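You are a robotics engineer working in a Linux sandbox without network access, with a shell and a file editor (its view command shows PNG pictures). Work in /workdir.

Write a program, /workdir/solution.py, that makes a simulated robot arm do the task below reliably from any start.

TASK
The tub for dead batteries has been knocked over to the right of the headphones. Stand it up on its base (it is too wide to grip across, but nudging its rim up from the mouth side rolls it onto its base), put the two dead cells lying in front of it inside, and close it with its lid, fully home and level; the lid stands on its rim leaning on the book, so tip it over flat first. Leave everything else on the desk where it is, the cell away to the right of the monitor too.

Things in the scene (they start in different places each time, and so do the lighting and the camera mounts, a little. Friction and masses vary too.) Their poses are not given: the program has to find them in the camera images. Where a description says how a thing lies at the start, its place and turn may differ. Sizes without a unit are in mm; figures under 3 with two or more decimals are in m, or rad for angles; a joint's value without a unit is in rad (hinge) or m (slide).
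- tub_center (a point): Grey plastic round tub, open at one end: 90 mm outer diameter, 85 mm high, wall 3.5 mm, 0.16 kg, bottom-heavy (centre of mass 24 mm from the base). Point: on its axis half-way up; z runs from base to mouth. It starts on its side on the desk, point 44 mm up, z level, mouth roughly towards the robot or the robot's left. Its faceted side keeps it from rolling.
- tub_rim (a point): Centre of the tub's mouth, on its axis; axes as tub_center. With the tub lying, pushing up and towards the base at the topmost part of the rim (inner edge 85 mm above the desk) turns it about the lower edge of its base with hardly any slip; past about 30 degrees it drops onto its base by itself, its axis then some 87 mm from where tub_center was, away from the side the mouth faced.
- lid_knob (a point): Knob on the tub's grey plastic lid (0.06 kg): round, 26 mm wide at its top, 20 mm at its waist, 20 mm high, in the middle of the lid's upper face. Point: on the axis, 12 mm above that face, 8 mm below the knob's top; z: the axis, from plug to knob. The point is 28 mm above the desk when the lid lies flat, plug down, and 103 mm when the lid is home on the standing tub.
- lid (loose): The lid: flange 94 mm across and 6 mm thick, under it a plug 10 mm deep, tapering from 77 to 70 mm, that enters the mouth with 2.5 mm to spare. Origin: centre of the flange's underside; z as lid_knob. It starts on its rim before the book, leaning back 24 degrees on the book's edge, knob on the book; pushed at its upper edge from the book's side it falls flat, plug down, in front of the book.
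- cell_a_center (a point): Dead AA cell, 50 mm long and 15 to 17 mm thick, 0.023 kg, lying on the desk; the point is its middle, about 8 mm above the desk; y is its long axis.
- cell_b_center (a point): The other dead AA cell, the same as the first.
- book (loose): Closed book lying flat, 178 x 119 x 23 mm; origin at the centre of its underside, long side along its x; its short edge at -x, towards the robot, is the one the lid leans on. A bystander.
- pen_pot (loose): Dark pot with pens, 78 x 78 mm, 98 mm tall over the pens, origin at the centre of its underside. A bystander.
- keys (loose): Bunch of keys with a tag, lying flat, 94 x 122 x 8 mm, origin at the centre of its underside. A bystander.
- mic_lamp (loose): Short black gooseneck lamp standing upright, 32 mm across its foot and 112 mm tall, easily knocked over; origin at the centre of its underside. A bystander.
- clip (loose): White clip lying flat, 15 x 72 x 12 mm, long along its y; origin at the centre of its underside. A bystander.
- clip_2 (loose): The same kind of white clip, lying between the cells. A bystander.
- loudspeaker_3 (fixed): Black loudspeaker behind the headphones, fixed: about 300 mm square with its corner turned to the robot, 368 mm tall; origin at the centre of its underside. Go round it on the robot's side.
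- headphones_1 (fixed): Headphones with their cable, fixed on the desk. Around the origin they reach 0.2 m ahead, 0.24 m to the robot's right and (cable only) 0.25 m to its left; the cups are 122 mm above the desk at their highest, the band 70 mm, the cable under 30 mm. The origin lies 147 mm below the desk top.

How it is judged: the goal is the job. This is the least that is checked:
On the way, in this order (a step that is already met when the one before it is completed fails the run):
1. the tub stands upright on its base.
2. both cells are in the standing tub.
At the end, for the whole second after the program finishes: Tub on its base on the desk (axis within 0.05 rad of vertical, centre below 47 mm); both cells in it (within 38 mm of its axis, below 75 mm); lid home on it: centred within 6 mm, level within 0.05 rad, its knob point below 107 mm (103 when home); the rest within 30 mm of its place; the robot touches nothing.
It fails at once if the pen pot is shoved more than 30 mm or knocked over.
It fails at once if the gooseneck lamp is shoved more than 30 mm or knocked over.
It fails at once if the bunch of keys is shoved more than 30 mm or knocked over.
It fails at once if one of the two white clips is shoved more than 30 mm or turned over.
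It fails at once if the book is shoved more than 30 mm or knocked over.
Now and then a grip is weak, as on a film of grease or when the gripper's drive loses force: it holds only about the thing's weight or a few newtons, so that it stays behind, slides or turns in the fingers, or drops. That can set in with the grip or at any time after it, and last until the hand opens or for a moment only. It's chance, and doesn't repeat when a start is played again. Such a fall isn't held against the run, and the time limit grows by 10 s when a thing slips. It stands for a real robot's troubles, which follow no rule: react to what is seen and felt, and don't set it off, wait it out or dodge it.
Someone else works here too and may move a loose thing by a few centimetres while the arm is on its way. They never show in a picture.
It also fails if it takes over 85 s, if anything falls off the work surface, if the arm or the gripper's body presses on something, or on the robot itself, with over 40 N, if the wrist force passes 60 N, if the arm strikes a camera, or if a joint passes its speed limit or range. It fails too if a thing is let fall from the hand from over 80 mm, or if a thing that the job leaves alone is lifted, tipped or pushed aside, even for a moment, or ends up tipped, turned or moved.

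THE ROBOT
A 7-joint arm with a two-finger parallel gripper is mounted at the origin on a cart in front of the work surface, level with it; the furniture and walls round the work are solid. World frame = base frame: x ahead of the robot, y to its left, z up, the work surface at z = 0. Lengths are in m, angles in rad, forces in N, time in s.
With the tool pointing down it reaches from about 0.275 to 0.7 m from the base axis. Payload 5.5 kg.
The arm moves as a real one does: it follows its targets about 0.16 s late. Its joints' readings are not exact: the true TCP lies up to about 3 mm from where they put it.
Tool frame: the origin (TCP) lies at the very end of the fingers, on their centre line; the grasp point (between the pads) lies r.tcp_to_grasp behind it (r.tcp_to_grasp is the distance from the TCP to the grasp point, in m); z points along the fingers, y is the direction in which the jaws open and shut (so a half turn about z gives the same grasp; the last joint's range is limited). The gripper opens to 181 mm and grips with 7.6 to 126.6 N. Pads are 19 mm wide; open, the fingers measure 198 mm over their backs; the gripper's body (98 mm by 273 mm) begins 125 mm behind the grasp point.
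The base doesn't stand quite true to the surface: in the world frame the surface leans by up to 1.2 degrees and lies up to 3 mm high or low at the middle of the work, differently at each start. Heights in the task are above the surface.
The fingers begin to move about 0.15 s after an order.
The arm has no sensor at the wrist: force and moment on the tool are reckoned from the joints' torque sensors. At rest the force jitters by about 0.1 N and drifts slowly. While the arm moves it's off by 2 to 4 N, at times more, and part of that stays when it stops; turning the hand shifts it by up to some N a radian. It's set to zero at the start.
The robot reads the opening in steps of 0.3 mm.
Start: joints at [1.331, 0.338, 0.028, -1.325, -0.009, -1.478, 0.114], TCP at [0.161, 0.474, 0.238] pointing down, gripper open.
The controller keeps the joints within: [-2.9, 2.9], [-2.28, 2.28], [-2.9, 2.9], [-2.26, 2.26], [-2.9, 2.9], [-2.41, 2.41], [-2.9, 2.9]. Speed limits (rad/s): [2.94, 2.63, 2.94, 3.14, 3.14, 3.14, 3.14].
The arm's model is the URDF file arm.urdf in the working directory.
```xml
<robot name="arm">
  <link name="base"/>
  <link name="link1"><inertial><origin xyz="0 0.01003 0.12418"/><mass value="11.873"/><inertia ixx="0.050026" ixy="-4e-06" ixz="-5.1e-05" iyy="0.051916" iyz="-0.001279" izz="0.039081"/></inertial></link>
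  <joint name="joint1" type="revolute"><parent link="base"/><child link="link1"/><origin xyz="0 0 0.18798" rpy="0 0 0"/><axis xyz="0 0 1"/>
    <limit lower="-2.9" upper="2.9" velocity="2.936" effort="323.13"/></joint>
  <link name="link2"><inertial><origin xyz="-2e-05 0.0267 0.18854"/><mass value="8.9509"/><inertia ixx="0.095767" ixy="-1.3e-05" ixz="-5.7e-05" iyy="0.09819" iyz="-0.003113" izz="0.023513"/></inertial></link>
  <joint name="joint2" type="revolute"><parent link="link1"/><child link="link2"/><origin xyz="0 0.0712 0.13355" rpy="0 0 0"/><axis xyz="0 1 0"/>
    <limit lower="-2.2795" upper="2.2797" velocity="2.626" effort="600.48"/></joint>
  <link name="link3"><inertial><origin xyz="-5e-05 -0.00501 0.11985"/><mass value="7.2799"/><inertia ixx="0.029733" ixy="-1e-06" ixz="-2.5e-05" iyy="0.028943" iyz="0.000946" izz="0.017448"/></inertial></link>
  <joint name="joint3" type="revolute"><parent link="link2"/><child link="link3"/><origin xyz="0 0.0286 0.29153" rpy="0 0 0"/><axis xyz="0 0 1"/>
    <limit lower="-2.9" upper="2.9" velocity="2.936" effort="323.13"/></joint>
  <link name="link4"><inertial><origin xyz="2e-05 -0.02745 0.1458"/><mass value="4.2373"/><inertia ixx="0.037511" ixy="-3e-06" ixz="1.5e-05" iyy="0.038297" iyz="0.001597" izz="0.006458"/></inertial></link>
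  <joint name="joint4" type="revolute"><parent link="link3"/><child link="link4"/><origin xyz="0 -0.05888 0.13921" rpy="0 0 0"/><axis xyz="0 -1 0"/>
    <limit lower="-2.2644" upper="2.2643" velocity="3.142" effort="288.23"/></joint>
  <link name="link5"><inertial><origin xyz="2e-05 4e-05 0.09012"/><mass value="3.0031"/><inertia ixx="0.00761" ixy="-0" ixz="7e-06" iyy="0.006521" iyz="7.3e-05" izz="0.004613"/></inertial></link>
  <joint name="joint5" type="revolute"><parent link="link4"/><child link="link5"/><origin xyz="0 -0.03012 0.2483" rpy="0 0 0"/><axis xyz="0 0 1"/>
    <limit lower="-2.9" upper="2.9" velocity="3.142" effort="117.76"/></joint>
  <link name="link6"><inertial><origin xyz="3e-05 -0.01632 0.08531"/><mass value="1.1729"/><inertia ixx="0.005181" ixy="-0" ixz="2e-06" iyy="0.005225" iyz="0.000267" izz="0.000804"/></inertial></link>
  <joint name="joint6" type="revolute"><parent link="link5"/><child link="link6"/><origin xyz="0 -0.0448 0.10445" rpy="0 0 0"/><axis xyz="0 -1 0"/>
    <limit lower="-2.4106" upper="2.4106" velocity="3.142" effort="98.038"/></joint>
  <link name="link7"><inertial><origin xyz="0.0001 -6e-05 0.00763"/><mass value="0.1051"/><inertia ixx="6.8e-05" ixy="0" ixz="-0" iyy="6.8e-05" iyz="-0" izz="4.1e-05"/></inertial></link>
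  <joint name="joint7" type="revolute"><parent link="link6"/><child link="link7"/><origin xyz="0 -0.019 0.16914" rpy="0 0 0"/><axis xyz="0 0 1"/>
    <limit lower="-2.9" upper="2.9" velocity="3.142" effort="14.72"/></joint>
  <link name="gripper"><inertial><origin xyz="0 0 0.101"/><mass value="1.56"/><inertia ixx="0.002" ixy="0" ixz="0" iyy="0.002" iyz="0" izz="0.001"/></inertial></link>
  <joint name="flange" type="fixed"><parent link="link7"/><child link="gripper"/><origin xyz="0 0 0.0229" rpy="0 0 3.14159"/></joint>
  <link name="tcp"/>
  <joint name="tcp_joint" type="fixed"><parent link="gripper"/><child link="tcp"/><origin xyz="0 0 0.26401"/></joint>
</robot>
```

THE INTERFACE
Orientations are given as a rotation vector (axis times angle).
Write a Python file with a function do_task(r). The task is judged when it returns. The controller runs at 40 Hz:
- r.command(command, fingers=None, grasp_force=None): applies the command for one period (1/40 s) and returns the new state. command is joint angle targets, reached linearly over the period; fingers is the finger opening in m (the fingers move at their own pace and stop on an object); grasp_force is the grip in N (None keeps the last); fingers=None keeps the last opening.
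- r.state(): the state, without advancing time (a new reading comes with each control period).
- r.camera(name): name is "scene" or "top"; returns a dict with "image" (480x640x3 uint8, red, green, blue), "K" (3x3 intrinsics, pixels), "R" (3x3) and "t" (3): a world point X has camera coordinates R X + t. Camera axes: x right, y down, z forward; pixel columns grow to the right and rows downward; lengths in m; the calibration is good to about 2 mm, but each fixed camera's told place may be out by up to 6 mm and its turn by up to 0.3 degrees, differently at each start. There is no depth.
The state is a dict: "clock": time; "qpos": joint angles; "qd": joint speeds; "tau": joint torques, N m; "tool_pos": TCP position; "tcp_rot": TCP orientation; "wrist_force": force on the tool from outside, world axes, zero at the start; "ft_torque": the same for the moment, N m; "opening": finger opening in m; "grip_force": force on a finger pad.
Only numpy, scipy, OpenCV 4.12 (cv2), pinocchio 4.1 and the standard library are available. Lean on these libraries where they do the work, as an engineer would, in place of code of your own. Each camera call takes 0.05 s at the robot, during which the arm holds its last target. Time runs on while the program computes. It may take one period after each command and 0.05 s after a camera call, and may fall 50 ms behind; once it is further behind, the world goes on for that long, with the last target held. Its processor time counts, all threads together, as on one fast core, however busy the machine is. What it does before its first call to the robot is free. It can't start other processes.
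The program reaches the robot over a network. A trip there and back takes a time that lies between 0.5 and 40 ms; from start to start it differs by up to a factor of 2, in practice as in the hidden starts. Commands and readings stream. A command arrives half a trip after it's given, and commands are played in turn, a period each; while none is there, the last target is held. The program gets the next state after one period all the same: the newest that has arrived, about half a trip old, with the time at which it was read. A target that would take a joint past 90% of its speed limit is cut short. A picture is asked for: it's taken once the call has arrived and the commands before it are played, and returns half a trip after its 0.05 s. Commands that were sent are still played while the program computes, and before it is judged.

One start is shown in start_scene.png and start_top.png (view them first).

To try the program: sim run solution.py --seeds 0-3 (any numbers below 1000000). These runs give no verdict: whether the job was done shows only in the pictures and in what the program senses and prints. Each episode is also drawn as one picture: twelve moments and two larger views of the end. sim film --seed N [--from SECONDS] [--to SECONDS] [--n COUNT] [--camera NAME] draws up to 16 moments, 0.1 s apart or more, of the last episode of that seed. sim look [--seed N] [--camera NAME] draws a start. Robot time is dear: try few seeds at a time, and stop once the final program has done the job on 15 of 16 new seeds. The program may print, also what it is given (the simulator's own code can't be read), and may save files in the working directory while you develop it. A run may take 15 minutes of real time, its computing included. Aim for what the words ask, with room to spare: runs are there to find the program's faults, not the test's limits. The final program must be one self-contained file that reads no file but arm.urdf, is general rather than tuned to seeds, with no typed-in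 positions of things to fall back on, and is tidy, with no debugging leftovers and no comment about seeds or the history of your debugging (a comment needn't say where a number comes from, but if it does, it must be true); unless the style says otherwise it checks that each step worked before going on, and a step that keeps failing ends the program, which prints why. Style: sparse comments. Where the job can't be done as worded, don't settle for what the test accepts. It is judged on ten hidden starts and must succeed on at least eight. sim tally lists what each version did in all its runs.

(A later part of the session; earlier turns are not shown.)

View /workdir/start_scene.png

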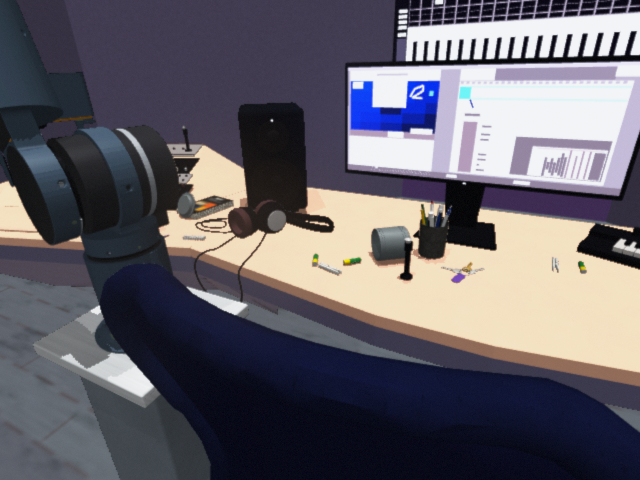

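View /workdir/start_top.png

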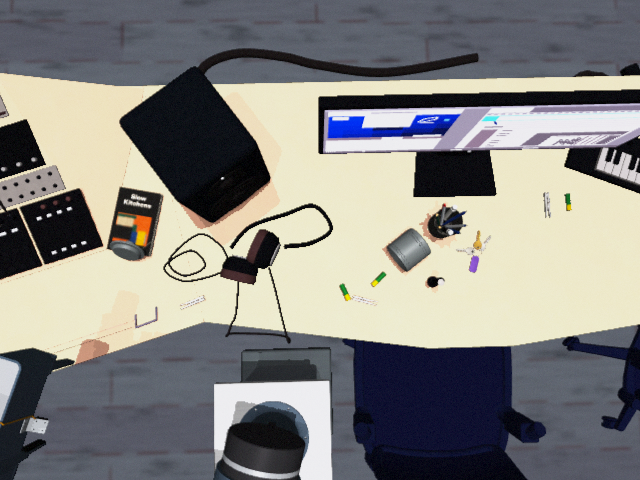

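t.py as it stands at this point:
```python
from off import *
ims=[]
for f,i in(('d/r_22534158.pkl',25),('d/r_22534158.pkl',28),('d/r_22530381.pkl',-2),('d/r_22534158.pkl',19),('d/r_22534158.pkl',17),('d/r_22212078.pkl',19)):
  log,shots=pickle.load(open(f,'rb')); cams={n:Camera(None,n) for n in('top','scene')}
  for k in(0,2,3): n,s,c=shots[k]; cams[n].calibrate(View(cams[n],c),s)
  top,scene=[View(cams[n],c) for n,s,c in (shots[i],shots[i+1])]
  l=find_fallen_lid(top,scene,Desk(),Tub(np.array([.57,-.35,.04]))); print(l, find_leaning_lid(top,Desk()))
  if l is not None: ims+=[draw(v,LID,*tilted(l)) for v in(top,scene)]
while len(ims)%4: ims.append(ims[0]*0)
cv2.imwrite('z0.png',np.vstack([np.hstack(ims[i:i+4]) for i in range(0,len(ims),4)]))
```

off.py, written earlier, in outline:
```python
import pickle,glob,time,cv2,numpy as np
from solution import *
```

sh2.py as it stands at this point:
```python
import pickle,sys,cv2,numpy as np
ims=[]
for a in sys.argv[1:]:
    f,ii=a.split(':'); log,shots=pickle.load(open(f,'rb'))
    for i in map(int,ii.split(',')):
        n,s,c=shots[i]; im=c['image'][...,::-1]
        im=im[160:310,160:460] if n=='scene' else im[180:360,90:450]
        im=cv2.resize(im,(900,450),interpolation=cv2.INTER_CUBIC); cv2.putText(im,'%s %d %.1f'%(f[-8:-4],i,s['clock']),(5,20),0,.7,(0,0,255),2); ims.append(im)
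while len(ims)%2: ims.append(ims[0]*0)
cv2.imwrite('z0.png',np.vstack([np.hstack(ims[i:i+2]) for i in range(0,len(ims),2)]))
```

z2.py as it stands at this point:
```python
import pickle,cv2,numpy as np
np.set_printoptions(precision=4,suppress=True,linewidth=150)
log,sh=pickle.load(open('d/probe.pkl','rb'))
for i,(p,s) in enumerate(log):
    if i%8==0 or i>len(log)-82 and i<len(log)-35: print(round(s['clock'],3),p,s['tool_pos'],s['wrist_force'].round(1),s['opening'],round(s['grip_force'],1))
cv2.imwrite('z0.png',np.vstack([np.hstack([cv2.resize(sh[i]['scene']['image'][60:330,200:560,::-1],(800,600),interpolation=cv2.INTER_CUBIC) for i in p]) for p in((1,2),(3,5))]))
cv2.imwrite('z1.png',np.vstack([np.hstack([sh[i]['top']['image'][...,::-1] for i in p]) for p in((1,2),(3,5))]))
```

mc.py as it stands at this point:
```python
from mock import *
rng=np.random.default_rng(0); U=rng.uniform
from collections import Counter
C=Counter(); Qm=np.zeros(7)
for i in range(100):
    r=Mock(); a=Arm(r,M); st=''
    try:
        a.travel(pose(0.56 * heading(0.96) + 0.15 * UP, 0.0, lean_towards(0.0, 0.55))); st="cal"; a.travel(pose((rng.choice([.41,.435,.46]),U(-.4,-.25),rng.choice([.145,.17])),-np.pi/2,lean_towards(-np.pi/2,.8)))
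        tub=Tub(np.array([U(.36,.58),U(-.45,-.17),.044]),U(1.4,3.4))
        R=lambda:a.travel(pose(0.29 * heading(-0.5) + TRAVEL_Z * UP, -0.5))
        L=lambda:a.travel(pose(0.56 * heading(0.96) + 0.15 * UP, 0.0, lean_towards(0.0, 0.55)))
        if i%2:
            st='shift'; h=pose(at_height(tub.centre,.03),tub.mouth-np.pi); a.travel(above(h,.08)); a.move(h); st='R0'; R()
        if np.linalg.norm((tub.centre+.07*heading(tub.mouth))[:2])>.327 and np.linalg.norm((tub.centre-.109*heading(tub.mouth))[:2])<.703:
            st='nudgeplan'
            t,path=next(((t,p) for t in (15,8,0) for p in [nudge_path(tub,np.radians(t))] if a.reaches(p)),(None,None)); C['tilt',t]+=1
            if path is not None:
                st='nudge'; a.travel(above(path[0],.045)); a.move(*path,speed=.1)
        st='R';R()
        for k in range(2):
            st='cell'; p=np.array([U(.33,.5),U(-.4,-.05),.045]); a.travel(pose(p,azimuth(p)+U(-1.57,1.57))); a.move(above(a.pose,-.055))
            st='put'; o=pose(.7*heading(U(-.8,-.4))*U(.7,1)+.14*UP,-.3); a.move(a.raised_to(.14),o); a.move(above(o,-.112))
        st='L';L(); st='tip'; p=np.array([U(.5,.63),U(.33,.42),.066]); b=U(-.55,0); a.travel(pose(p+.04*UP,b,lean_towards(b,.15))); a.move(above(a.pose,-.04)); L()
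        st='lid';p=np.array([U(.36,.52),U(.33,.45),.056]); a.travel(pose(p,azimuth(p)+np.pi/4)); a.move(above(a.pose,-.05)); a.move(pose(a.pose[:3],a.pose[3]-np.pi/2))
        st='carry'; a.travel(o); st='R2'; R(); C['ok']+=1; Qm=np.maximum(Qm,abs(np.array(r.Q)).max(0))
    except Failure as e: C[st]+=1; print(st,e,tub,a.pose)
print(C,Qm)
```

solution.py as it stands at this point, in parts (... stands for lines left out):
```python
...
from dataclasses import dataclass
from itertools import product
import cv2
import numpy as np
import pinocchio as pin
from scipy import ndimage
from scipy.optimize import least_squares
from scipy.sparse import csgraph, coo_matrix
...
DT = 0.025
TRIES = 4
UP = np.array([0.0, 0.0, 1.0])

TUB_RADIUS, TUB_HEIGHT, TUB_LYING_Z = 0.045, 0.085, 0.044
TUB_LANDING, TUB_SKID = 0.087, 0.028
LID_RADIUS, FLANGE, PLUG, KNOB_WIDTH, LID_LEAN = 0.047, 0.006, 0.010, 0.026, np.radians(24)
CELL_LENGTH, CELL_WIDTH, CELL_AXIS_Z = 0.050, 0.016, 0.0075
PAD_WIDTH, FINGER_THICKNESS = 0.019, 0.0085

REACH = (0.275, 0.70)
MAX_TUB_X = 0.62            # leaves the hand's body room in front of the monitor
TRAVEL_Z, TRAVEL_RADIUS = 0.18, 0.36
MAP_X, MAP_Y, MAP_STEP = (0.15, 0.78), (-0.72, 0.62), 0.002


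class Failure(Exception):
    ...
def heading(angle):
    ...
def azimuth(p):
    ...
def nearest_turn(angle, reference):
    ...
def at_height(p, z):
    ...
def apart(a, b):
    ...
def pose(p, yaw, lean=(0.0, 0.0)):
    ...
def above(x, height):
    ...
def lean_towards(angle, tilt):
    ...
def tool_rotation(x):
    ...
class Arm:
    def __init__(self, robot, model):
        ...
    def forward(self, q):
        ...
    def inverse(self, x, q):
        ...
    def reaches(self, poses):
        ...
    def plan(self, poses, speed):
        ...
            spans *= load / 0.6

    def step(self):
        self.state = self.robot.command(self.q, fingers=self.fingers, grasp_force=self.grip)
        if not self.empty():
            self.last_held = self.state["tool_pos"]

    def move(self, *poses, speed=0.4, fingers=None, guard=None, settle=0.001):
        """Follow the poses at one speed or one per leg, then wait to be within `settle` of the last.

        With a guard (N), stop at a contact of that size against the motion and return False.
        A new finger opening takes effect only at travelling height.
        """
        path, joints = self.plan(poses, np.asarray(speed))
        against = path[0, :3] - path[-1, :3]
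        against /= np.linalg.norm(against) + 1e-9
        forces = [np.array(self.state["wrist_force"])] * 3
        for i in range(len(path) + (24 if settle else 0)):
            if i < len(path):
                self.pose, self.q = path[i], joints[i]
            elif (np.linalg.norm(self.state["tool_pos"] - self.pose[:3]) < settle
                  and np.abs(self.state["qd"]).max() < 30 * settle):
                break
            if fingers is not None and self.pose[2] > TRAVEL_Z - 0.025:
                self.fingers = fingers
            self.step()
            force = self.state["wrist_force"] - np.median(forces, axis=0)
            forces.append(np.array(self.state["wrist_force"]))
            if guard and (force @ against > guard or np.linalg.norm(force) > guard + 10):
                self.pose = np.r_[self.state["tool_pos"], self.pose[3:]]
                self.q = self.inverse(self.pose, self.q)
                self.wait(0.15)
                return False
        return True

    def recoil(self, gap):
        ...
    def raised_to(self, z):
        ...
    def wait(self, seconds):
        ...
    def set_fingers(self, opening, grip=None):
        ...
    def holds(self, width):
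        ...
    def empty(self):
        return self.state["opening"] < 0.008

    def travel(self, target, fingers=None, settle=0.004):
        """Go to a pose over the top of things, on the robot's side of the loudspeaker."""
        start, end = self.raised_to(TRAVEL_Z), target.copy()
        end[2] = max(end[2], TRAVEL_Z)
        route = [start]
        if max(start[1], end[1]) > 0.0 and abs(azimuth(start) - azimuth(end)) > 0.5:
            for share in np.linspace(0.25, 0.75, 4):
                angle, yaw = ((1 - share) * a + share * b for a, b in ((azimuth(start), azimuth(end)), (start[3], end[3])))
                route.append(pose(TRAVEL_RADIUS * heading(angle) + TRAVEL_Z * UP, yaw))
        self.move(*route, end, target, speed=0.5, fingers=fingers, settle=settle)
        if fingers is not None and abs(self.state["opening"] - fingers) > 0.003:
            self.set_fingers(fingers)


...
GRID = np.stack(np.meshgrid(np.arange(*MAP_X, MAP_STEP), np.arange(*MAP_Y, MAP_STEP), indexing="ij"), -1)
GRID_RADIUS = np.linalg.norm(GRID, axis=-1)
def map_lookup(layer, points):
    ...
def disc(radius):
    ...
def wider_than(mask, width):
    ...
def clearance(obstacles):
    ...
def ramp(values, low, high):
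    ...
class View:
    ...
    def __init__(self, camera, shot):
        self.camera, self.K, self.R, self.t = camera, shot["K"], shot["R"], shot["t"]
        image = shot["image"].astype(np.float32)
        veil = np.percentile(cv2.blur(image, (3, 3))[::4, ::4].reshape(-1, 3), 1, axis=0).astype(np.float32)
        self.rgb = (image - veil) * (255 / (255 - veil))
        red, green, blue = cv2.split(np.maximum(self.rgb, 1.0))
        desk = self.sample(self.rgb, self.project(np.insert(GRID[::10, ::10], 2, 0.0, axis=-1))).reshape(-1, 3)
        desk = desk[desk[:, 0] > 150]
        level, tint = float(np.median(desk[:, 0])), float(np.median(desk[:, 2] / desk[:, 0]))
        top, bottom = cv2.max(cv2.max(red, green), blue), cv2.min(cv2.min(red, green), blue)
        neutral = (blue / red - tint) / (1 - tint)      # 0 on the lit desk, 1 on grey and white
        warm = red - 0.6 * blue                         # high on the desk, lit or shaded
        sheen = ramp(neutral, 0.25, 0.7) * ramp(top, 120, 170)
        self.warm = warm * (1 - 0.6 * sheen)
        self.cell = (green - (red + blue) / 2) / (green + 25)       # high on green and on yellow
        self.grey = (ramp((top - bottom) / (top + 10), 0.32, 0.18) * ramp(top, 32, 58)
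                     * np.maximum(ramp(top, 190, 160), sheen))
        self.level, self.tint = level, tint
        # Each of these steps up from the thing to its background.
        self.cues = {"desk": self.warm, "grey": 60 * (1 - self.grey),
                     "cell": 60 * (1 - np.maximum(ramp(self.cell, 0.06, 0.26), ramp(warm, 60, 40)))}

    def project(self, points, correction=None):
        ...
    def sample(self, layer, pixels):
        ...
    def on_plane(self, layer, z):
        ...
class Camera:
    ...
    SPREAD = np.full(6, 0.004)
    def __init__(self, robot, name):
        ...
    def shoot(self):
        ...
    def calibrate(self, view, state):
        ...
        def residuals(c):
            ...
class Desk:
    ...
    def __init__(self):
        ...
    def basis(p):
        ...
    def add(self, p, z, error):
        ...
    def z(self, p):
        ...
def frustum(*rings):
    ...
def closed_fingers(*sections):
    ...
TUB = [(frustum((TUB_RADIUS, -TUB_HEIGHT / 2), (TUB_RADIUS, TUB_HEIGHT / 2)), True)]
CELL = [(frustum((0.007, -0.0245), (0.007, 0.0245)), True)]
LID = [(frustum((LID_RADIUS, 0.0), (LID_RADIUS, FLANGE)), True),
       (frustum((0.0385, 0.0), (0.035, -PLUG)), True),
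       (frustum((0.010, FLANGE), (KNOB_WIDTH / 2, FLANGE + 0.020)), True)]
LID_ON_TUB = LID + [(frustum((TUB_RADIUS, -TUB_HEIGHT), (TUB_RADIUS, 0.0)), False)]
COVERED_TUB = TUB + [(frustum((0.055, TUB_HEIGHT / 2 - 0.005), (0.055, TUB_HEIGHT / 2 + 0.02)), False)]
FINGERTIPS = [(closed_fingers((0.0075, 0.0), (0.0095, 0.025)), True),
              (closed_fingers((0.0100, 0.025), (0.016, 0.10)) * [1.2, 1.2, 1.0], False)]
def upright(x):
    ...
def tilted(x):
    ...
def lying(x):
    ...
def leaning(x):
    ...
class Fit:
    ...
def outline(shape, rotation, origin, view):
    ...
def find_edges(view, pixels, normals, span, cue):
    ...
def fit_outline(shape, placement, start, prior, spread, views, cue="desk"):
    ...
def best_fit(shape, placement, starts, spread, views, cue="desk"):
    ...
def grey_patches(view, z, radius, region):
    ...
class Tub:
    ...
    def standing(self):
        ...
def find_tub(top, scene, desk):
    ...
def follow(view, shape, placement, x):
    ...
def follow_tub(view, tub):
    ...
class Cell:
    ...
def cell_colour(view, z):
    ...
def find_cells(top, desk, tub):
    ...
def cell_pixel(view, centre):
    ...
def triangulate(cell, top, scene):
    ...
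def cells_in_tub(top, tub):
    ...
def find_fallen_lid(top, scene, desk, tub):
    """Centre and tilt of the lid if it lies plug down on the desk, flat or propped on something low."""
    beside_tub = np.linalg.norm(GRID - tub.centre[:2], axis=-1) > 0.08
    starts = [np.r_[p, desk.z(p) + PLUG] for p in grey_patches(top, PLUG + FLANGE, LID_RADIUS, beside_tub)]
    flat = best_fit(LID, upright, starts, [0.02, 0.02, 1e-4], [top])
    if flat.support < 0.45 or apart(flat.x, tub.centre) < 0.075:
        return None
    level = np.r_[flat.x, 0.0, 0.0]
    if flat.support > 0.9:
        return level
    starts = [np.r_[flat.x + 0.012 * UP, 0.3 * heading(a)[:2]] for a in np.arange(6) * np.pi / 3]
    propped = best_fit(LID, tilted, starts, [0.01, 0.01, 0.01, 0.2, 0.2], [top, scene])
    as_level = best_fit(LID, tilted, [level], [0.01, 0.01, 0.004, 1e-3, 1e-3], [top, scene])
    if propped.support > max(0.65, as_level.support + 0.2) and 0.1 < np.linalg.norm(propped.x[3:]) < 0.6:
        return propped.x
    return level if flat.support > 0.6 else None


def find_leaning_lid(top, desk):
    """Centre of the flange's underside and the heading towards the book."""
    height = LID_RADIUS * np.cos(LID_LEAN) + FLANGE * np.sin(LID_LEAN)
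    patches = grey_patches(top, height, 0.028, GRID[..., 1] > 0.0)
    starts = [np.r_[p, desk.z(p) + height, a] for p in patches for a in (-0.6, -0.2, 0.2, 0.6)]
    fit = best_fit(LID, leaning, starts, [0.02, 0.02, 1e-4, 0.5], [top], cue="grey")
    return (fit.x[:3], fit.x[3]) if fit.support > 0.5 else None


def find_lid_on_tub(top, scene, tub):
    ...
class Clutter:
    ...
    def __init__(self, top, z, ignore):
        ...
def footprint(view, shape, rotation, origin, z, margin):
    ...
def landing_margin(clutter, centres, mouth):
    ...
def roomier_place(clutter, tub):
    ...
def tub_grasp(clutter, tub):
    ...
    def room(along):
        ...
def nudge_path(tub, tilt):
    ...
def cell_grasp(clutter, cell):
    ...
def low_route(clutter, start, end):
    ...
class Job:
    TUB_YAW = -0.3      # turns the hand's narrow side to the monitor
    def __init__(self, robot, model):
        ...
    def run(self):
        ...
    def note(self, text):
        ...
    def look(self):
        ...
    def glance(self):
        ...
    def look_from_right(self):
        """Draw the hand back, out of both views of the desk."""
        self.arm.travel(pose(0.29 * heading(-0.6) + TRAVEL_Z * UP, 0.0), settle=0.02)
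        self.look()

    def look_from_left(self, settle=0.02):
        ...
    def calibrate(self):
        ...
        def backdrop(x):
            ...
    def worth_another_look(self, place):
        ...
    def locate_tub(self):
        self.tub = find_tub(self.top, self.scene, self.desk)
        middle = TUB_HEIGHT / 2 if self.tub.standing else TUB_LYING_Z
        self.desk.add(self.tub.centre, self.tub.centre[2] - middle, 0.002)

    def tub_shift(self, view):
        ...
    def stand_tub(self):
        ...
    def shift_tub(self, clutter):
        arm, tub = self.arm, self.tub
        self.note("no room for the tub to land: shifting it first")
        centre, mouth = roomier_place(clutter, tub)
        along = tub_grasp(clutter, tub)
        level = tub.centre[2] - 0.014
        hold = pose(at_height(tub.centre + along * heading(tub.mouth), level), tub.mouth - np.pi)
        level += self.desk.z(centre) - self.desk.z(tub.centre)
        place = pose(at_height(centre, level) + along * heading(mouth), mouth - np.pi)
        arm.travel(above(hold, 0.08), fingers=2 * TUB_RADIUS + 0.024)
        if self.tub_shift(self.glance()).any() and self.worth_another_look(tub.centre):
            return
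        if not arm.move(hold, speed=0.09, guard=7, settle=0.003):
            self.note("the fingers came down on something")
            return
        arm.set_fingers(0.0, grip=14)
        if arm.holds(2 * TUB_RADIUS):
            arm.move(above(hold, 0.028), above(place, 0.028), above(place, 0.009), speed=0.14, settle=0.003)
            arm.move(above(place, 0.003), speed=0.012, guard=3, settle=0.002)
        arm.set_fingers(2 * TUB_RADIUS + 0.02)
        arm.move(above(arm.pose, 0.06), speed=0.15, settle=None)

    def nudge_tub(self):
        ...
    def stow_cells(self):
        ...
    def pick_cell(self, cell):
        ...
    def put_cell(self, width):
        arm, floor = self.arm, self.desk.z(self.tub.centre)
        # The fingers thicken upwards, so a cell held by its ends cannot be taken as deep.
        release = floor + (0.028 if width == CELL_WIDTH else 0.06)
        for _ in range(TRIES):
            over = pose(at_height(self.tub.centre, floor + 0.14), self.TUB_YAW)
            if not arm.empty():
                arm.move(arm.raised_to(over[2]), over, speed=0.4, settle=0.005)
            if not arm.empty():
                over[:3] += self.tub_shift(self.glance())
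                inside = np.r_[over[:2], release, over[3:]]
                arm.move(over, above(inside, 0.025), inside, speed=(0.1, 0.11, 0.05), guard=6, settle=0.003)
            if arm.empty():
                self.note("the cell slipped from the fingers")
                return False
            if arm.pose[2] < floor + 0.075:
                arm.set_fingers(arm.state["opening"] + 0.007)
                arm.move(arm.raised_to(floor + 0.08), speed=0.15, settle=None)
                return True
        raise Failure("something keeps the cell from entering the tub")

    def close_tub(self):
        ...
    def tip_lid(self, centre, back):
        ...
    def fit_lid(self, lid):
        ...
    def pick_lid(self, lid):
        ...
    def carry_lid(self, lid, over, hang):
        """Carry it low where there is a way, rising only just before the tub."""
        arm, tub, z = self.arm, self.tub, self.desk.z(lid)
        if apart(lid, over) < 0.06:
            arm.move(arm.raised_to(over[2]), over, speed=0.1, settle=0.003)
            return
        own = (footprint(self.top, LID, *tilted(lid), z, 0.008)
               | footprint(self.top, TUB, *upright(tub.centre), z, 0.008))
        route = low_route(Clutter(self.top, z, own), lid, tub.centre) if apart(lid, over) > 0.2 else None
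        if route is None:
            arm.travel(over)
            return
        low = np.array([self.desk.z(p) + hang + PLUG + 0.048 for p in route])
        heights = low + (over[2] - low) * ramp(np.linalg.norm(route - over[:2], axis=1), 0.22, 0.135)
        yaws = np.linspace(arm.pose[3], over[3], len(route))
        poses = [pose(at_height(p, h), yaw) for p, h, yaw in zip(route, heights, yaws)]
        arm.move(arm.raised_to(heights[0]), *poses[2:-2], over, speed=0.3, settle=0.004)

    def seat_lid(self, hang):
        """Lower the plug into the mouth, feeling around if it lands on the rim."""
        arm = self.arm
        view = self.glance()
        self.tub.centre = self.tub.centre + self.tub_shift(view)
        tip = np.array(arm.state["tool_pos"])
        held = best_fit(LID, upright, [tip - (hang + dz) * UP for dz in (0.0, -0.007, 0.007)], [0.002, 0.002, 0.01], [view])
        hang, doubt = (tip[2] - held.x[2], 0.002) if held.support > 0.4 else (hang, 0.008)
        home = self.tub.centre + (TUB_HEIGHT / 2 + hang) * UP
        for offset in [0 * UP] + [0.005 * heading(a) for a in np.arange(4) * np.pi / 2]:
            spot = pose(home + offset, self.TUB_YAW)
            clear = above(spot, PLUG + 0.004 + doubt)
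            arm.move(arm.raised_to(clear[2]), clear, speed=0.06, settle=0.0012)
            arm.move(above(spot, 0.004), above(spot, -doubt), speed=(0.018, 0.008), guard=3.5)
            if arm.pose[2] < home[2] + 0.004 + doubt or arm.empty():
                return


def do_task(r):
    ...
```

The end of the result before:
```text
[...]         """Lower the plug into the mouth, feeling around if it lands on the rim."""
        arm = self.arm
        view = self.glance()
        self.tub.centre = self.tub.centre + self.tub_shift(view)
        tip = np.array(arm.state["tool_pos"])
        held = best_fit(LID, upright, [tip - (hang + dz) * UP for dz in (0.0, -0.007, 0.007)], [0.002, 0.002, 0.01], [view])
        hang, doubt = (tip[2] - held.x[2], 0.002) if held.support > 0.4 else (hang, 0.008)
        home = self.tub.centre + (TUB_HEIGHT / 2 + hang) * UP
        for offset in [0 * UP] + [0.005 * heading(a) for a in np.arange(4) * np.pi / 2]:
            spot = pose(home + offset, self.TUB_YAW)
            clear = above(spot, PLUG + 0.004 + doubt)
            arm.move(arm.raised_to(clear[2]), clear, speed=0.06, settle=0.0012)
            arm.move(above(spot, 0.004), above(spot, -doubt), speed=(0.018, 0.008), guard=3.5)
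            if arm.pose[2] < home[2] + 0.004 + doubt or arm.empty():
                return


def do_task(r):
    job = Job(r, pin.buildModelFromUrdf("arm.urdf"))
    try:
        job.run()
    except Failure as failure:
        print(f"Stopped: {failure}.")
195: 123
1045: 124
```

```bash
cd /workdir; wc -l solution.py; grep -nE "^(def|class) |^    def " solution.py | awk '{print $2,$3}' | sort | uniq -d; cat > t.py <<'E'
import pickle,numpy as np
from scipy.spatial.transform import Rotation as Rot
from scipy.optimize import least_squares
log,sh=pickle.load(open('d/probe.pkl','rb'))
def pr(i,P):
    c=sh[i]['scene'];s=sh[i]['s'];R=Rot.from_rotvec(s['tcp_rot']).as_matrix()
    f=lambda P:(lambda p:p[:2]/p[2])(((R@P+s['tool_pos'])@c['R'].T+c['t'])@c['K'].T)
    o=f(np.zeros(3)).astype(int)-[35,75]; return (f(P)+[-1.6,0]-o+.5)*6
for name,obs in(('plate',{1:(70,66),2:(775-420,103),3:(990-840,184)}),('blob',{1:(105,113),2:(738-420,146),3:(1000-840,208)})):
    r=least_squares(lambda P:np.ravel([pr(i,P)-o for i,o in obs.items()]),[-.07,0,-.13]); print(name,r.x,r.fun.round())
E
python3 t.py; sed -n 367,480p solution.py
```

```text
1062 solution.py
def __init__(self,
plate [-0.0641393   0.00123604 -0.15651638] [ 2.  2.  2.  0. -3. -3.]
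blob [-0.04892736 -0.00043386 -0.13843079] [-0.  1. -0. -1. -0.  1.]


def outline(shape, rotation, origin, view):
    """Points along the shape's silhouette, in its own frame, and their outward image normals."""
    pixels = [view.project(part @ rotation.T + origin).astype(np.float32) for part, _ in shape]
    hulls = [cv2.convexHull(p, returnPoints=False)[:, 0] for p in pixels]
    points, normals = [], []
    for i, (part, wanted) in enumerate(shape):
        if not wanted:
            continue
        loop = np.r_[hulls[i], hulls[i][0]]
        sides = np.diff(pixels[i][loop], axis=0)
        lengths = np.linalg.norm(sides, axis=1) + 1e-9
        ends = np.r_[0.0, np.cumsum(lengths)]
        along = np.arange(0.3, ends[-1], min(2.0, ends[-1] / 50))
        side = np.searchsorted(ends, along) - 1
        share = ((along - ends[side]) / lengths[side])[:, None]
        body = (1 - share) * part[loop[side]] + share * part[loop[side + 1]]
        spots = pixels[i][loop[side]] + share * sides[side]
        keep = np.ones(len(side), bool)
        for j in set(range(len(shape))) - {i}:
            other = pixels[j][hulls[j]]
            keep &= [cv2.pointPolygonTest(other, spot, True) < -0.3 for spot in spots.tolist()]
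        points.append(body[keep])
        normals.append((sides[side, ::-1] * [1, -1] / lengths[side, None])[keep])
    return np.vstack(points), np.vstack(normals)


def find_edges(view, pixels, normals, span, cue):
    """Offset along each normal to the step from the thing to its background, and whether there is one."""
    offsets = np.arange(-span - 1, span + 1.01, 0.5)
    spots = pixels[:, None] + offsets[None, :, None] * normals[:, None]
    profile = view.sample(view.cues[cue], spots)
    rise = (profile[:, 3:] - profile[:, :-3]) * ramp(profile[:, :-3], 85, 60)
    middles = (offsets[3:] + offsets[:-3]) / 2
    peak = middles[np.argmax(rise * (1 - 0.3 * np.abs(middles) / span), axis=1)]
    weight = np.maximum(np.diff(profile, axis=1), 0) ** 2
    centres = (offsets[1:] + offsets[:-1]) / 2
    weight *= np.abs(centres - peak[:, None]) < 1.3
    return (weight @ centres) / (weight.sum(axis=1) + 1e-6), rise.max(axis=1) > 20


def fit_outline(shape, placement, start, prior, spread, views, cue="desk"):
    """Adjust the placement's parameters until the shape's outline lies on edges in the views."""
    x = np.array(start, float)
    for span in (5, 4, 3, 2, 2):
        rows, misses = [np.diag(1 / spread)], [(prior - x) / spread]
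        hits = []
        frames = [placement(x + d) for d in np.vstack([np.zeros(len(x)), 1e-4 * np.eye(len(x))])]
        for view in views:
            body, normals = outline(shape, *frames[0], view)
            pixels = view.project(np.array([body @ rotation.T + origin for rotation, origin in frames]))
            offset, found = find_edges(view, pixels[0], normals, span, cue)
            weight = found / np.sqrt(1 + (offset / (0.12 * span ** 2)) ** 2)
            rows.append(((pixels[1:] - pixels[0]) * normals).sum(axis=2).T / 1e-4 * weight[:, None])
            misses.append(offset * weight)
            hits.append(found & (np.abs(offset) < 0.9))
        x += np.linalg.lstsq(np.vstack(rows), np.concatenate(misses), rcond=None)[0]
    return Fit(x, np.concatenate(hits).mean())


def best_fit(shape, placement, starts, spread, views, cue="desk"):
    fits = [fit_outline(shape, placement, x, x, np.array(spread), views, cue) for x in starts]
    return max(fits, key=lambda fit: fit.support, default=Fit(None, 0.0))


# ---------------------------------------------------------------- finding things

def grey_patches(view, z, radius, region):
    """Centres of the grey patches of about this radius that stand out most from their surroundings."""
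    grey = view.on_plane(view.grey, z)
    inner, outer = round(1.5 * radius / MAP_STEP) | 1, round(0.17 / MAP_STEP) | 1
    score = (cv2.blur(grey, (inner, inner)) - cv2.blur(grey, (outer, outer))) * region
    score *= (GRID[..., 0] > REACH[0]) & (GRID_RADIUS < REACH[1] + 0.05)
    patches = []
    while len(patches) < 3 and score.max() > 0.45:
        near = np.linalg.norm(GRID - GRID.reshape(-1, 2)[score.argmax()], axis=-1) < 0.06
        patches.append(np.average(GRID[near], axis=0, weights=grey[near]))
        score[near] = 0
    return patches


@dataclass
class Tub:
    centre: np.ndarray
    mouth: float = None     # heading of the mouth while it lies

    @property
    def standing(self):
        return self.mouth is None


def find_tub(top, scene, desk):
    options = []
    for patch in grey_patches(top, TUB_LYING_Z, TUB_RADIUS, GRID[..., 1] < 0.0):
        centre = np.r_[patch, desk.z(patch) + TUB_LYING_Z]
        for placement, x in [(upright, centre)] + [(lying, np.r_[centre, a]) for a in np.arange(6) * np.pi / 6]:
            spread = [0.02, 0.02, 0.005, 0.5][:len(x)]
            above = best_fit(TUB, placement, [x], spread, [top])
            if above.support > 0.5:
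                side = best_fit(TUB, placement, [above.x], spread, [scene])
                options.append((above.support + side.support, placement, above.x, spread))
    if not options:
        raise Failure("the tub is not to be seen")
    _, placement, x, spread = max(options, key=lambda option: option[0])
    both = best_fit(TUB, placement, [x], spread, [top, scene])
    x = both.x if both.support > 0.6 else x
    # The outline is the same from either end; the mouth faces the robot or its left.
    return Tub(x) if placement is upright else Tub(x[:3], nearest_turn(x[3], 0.75 * np.pi))


def follow(view, shape, placement, x):
    """Where a thing has slid to since it was at x, from one view that may show only part of it."""
    spread = [0.02, 0.02, 1e-4, 0.1][:len(x)]
```

```bash
cd /workdir; python3 - <<'E'
s=open('solution.py').read()
def rep(a,b,n=1):
    global s
    assert s.count(a)==n,(a,s.count(a)); s=s.replace(a,b)
def between(a,b,new):
    global s
    i=s.index(a);j=s.index(b,i); s=s[:i]+new+s[j:]
rep("guard=None, settle=0.001):","guard=None, settle=0.001, holding=0.0):")
rep('''        A new finger opening takes''','''        Likewise stop if the fingers close to less than `holding`: the load has slipped.
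        A new finger opening takes''')
rep('''            force = self.state["wrist_force"] - np.median''','''            if holding and self.state["opening"] < holding:
                self.wait(0.3)
                return False
            force = self.state["wrist_force"] - np.median''')
rep('self.state["opening"] < 0.008','self.state["opening"] < EMPTY')
rep("PAD_WIDTH, FINGER_THICKNESS = 0.019, 0.0085\n","PAD_WIDTH, FINGER_THICKNESS = 0.019, 0.0085\nEMPTY = 0.008               # the fingers hold nothing below this opening\n")
rep('''                angle, yaw = ((1 - share) * a + share * b for a, b in ((azimuth(start), azimuth(end)), (start[3], end[3])))
''','''                angle = (1 - share) * azimuth(start) + share * azimuth(end)
                yaw = (1 - share) * start[3] + share * end[3]
''')
rep('''        held = best_fit(LID, upright, [tip - (hang + dz) * UP for dz in (0.0, -0.007, 0.007)], [0.002, 0.002, 0.01], [view])
''','''        starts = [tip - (hang + dz) * UP for dz in (0.0, -0.007, 0.007)]
        held = best_fit(LID, upright, starts, [0.002, 0.002, 0.01], [view])
''')
rep('''            above = best_fit(TUB, placement, [x], spread, [top])
            if above.support > 0.5:
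                side = best_fit(TUB, placement, [above.x], spread, [scene])
                options.append((above.support + side.support, placement, above.x, spread))''','''            plan = best_fit(TUB, placement, [x], spread, [top])
            if plan.support > 0.5:
                side = best_fit(TUB, placement, [plan.x], spread, [scene])
                options.append((plan.support + side.support, placement, plan.x, spread))''')
between("        if arm.holds(2 * TUB_RADIUS):","        arm.set_fingers(2 * TUB_RADIUS + 0.02)",'''        firm = arm.state["opening"] - 0.0015
        if not arm.holds(2 * TUB_RADIUS):
            self.note("the tub is not between the fingers")
        elif (arm.move(above(hold, 0.026), speed=0.1, settle=0.004, holding=firm)
              and arm.move(above(place, 0.026), speed=0.15, settle=0.004, holding=firm)):
            arm.move(above(place, 0.008), above(place, 0.003), speed=(0.05, 0.012), guard=4, settle=0.002, holding=firm)
        else:
            self.note("the tub slipped in the fingers")
''')
rep("arm.move(arm.raised_to(over[2]), over, speed=0.4, settle=0.005)","arm.move(arm.raised_to(over[2]), over, speed=0.4, settle=0.005, holding=EMPTY)")
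rep("speed=(0.1, 0.11, 0.05), guard=6, settle=0.003)","speed=(0.1, 0.11, 0.05),\n                         guard=6, settle=0.003, holding=EMPTY)")
rep("over, speed=0.3, settle=0.004)","over, speed=0.3, settle=0.004, holding=EMPTY)")
open('solution.py','w').write(s)
E
awk 'length>120{print FNR": "length}' solution.py; cat > t.py <<'E'
from off import *
import solution
bf=solution.best_fit; sup=[]
def b(*a,**k):
    f=bf(*a,**k); sup.append(round(float(f.support),2)); return f
solution.best_fit=b
for f in sorted(glob.glob('d/g_*.pkl')):
    o=pickle.load(open(f,'rb')); top,scene=[View(Camera(None,n),o[n]) for n in('top','scene')]; d=Desk(); tub=find_tub(top,scene,d); sup.clear()
    print(find_fallen_lid(top,scene,d,tub),find_leaning_lid(top,d) is not None,sup,[round(float(x),2) for x in [0]])
E
python3 t.py
cat > inj3.txt <<'E'

_step=Arm.step; _inj={'tub':None,'lid':None}
def step(self):
    o=self.state['opening']; p=self.state['tool_pos']; t=self.state['clock']
    if _inj['tub'] is None and self.fingers==0 and .08<o<.095 and self.state['grip_force']>5 and p[2]>.045: _inj['tub']=t; print('INJ tub',t)
    if _inj['lid'] is None and self.fingers==0 and .02<o<.03 and self.state['grip_force']>5 and p[1]<.08: _inj['lid']=t; print('INJ lid',t)
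    f=self.fingers
    for k,w in(('tub',.1),('lid',.045)):
        if _inj[k] is not None and t-_inj[k]<.2: self.fingers=w
    _step(self); self.fingers=f
Arm.step=step
E
cat solution.py inj3.txt wrap.txt > dev.py; sim run dev.py --seeds 10-11 | grep -vE "^ +(desk|cal) "
```

```text
None True [0.16, 0.97] [0.0]
None True [0.17, 0.93] [0.0]
None True [0.32, 0.94] [0.0]
None True [0.13, 0.98] [0.0]
None True [0.38, 0.86] [0.0]
None True [0.27, 0.89] [0.0]
None True [0.13, 1.0] [0.0]
None True [0.2, 0.94] [0.0]
None True [0.26, 0.98] [0.0]
None True [0.36, 0.95] [0.0]
None True [0.0, 0.73] [0.0]
None True [0.0, 0.81] [0.0]
None True [0.31, 0.87] [0.0]
None True [0.0, 0.58] [0.0]
seed 10: ran (75.34 s, 0.75 s of it while the program computed)
  peaks (forces smoothed over 0.04 s; joint_speed as a share of its limit): {'wrist_N': 10.48, 'joint_speed': 0.63}
  printed:
      5.0 s  no room for the tub to land: shifting it first
    INJ tub 9.1583
      9.9 s  the tub slipped in the fingers
     12.2 s  no room for the tub to land: shifting it first
     25.9 s  the tub stands
     44.1 s  both cells are in the tub
     44.1 s  tipping the lid over
    INJ lid 58.4417
     59.3 s  the lid slipped from the fingers
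     73.8 s  the lid is home
    d/r_22845100.pkl
seed 11: ran (62.9 s, 0.67 s of it while the program computed)
  peaks (forces smoothed over 0.04 s; joint_speed as a share of its limit): {'wrist_N': 4.8, 'joint_speed': 0.6}
  printed:
      5.2 s  no room for the tub to land: shifting it first
    INJ tub 9.1167
      9.9 s  the tub slipped in the fingers
     12.1 s  no room for the tub to land: shifting it first
     25.4 s  the tub stands
     44.0 s  both cells are in the tub
     44.0 s  tipping the lid over
    INJ lid 58.4667
     59.4 s  the lid slipped from the fingers
    Stopped: the lid is not on the tub, against the book or plug down on the desk.
    d/r_22837242.pkl
seed 10 drawn, picture: /workdir/pics/film_30_10.png
seed 11 drawn, picture: /workdir/pics/film_30_11.png
2 run
```

```bash
cd /workdir; python3 sh2.py d/r_22837242.pkl:-2,-1 d/r_22845100.pkl:-5,-4;  cat > t2.py <<'E'
from off import *
import solution
bf=solution.best_fit
def b(*a,**k):
    f=bf(*a,**k); print('   ',f); return f
solution.best_fit=b
log,shots=pickle.load(open('d/r_22837242.pkl','rb')); cams={n:Camera(None,n) for n in('top','scene')}
for k in(0,2,3): n,s,c=shots[k]; cams[n].calibrate(View(cams[n],c),s)
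top,scene=[View(cams[n],c) for n,s,c in shots[-2:]]
print(grey_patches(top,.016,.047,GRID[...,1]>-.2))
print(find_fallen_lid(top,scene,Desk(),Tub(np.array([.57,-.35,.04]))))
cv2.imwrite('z1.png',np.hstack([top.on_plane(top.grey,.016)[::-1,::-1]*255,top.on_plane(top.warm,.016)[::-1,::-1]*1.5]).clip(0,255).astype('u1'))
E
python3 t2.py
```

View /workdir/z0.png

View /workdir/z1.png

```text
[array([0.3708, 0.0059])]
    Fit(x=array([0.3695, 0.0057, 0.01  ]), support=np.float64(0.38181818181818183))
None
```

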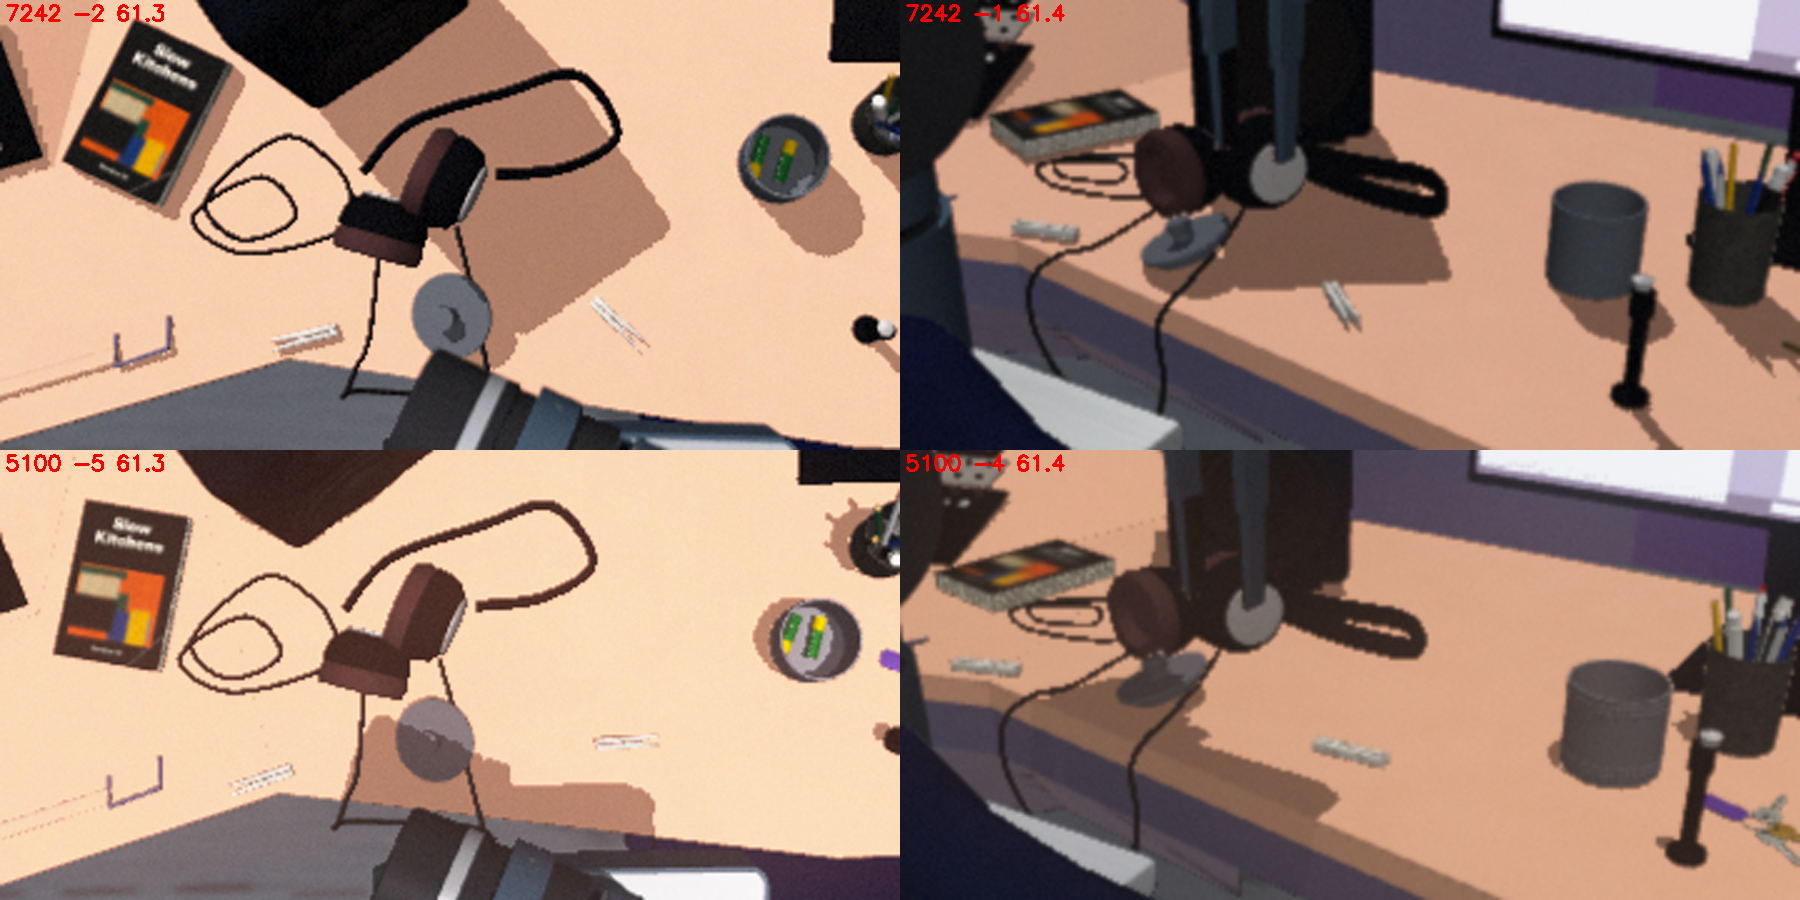

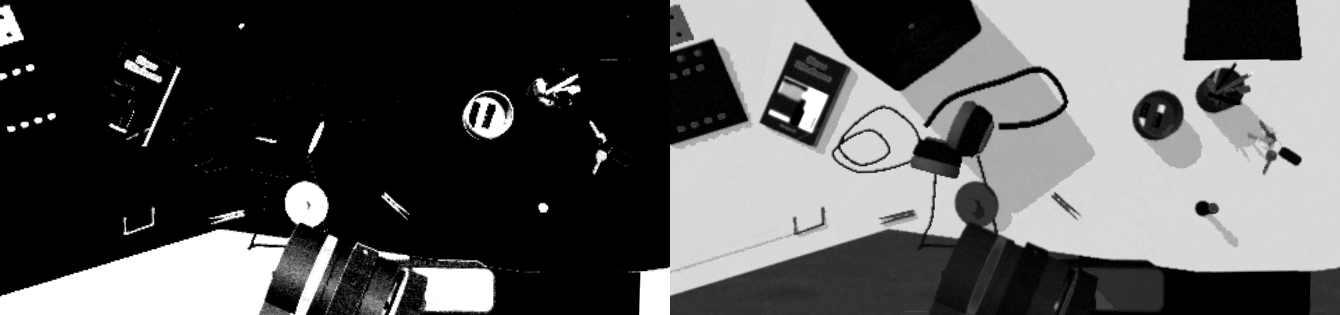

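```bash
cd /workdir; python3 - <<'E'
s=open('solution.py').read()
def rep(a,b,n=1):
    global s
    assert s.count(a)==n,(a,s.count(a)); s=s.replace(a,b)
rep("flat.support < 0.45 or","flat.support < 0.2 or")
rep("(top + 10), 0.32, 0.18)","(top + 10), 0.35, 0.23)")
rep("score.max() > 0.45","score.max() > 0.3")
rep("pose(0.29 * heading(-0.6)","pose(0.28 * heading(-0.7)")
rep("def find_tub(top, scene, desk):\n    options = []\n    for patch in grey_patches(top, TUB_LYING_Z, TUB_RADIUS, GRID[..., 1] < 0.0):",
"def find_tub(top, scene, desk, last):\n    patches = grey_patches(top, TUB_LYING_Z, TUB_RADIUS, GRID[..., 1] < 0.0)\n    if last is not None:\n        patches.append(last.centre[:2])\n    options = []\n    for patch in patches:")
rep("find_tub(self.top, self.scene, self.desk)","find_tub(self.top, self.scene, self.desk, self.tub)")
rep("if fit.support > 0.5 else None","if fit.support > 0.45 else None")
open('solution.py','w').write(s)
E
sed -i 's/find_tub(top,scene,d)/find_tub(top,scene,d,None)/' off.py t.py; python3 t.py; sed -i 's/0.29 \* heading(-0.5) + TRAVEL_Z \* UP, -0.5/0.28*heading(-.7)+TRAVEL_Z*UP,0./' mc.py; python3 mc.py | tail -3
cat > t3.py <<'E'
from off import *
for f in sorted(glob.glob('d/r_22[2-9]*.pkl')):
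  log,shots=pickle.load(open(f,'rb')); cams={n:Camera(None,n) for n in('top','scene')}
  for k in(0,2,3,4):
    n,s,c=shots[k]
    if s['opening']<.003 and s['clock']<6.5: cams[n].calibrate(View(cams[n],c),s)
  out=[]
  for i in [0]+list(range(4,len(shots)-1)):
    if shots[i][0]=='top' and shots[i+1][0]=='scene' and shots[i+1][1]['clock']-shots[i][1]['clock']<.3:
      top,scene=[View(cams[n],c) for n,s,c in shots[i:i+2]]; d=Desk()
      try: tub=find_tub(top,scene,d,None)
      except Failure: out.append('NOTUB'); continue
      l=find_fallen_lid(top,scene,d,tub); ll=find_leaning_lid(top,d)
      out.append('%s%d%s%s'%('S' if tub.standing else 'L',len(find_cells(top,d,tub)),'' if l is None else ('P' if l[3] else 'F'),'' if ll is None else 'b'))
  print(f,*out)
E
python3 t3.py
```

```text
None True [0.18, 0.93] [0.0]
None True [0.17, 0.94] [0.0]
None True [0.32, 0.39, 0.32, 0.95] [0.0]
None True [0.11, 1.0] [0.0]
None True [0.38, 0.41, 0.31, 0.89] [0.0]
None True [0.27, 0.34, 0.29, 0.85] [0.0]
None True [0.21, 0.35, 0.26, 1.0] [0.0]
None True [0.2, 0.42, 0.31, 0.98] [0.0]
None True [0.26, 0.38, 0.24, 0.95] [0.0]
None True [0.36, 0.33, 0.24, 0.94] [0.0]
None True [0.3, 0.37, 0.29, 0.77] [0.0]
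None True [0.31, 0.4, 0.36, 0.86] [0.0]
None True [0.35, 0.3, 0.25, 0.88] [0.0]
None True [0.3, 0.39, 0.23, 0.67] [0.0]
Counter({'ok': 100, ('tilt', 15): 62, ('tilt', 8): 8, ('tilt', 0): 1}) [1.477 1.071 0.    2.233 1.151 1.831 2.43 ]
d/r_22210557.pkl L2b S2b S0b S0F S0b
d/r_22212078.pkl L2b L2b L2b S2b S0b S0F
d/r_22398098.pkl L2b L2b S2b S0b S0Fb S0b
d/r_22398357.pkl L2b L2b S2b S0b S0Fb S0
d/r_22402132.pkl L2b L2b S2b S0b S0Fb S0
d/r_22404336.pkl L2b L2b S2b S0b S0F S0b
d/r_22530381.pkl L2b L2b S2b S2b S0b S0F S0P
d/r_22534158.pkl L2b L2b S2b S2b S0b S0Fb S0Fb S0P S0P
d/r_22635844.pkl L2b L2b S2b S2b S0b S0Fb NOTUB S0b
d/r_22837242.pkl L2b L2b L2b S2b S0b S0F S0P
d/r_22845100.pkl L2b L2b L2b S2b S0b S0F S0P S0
```

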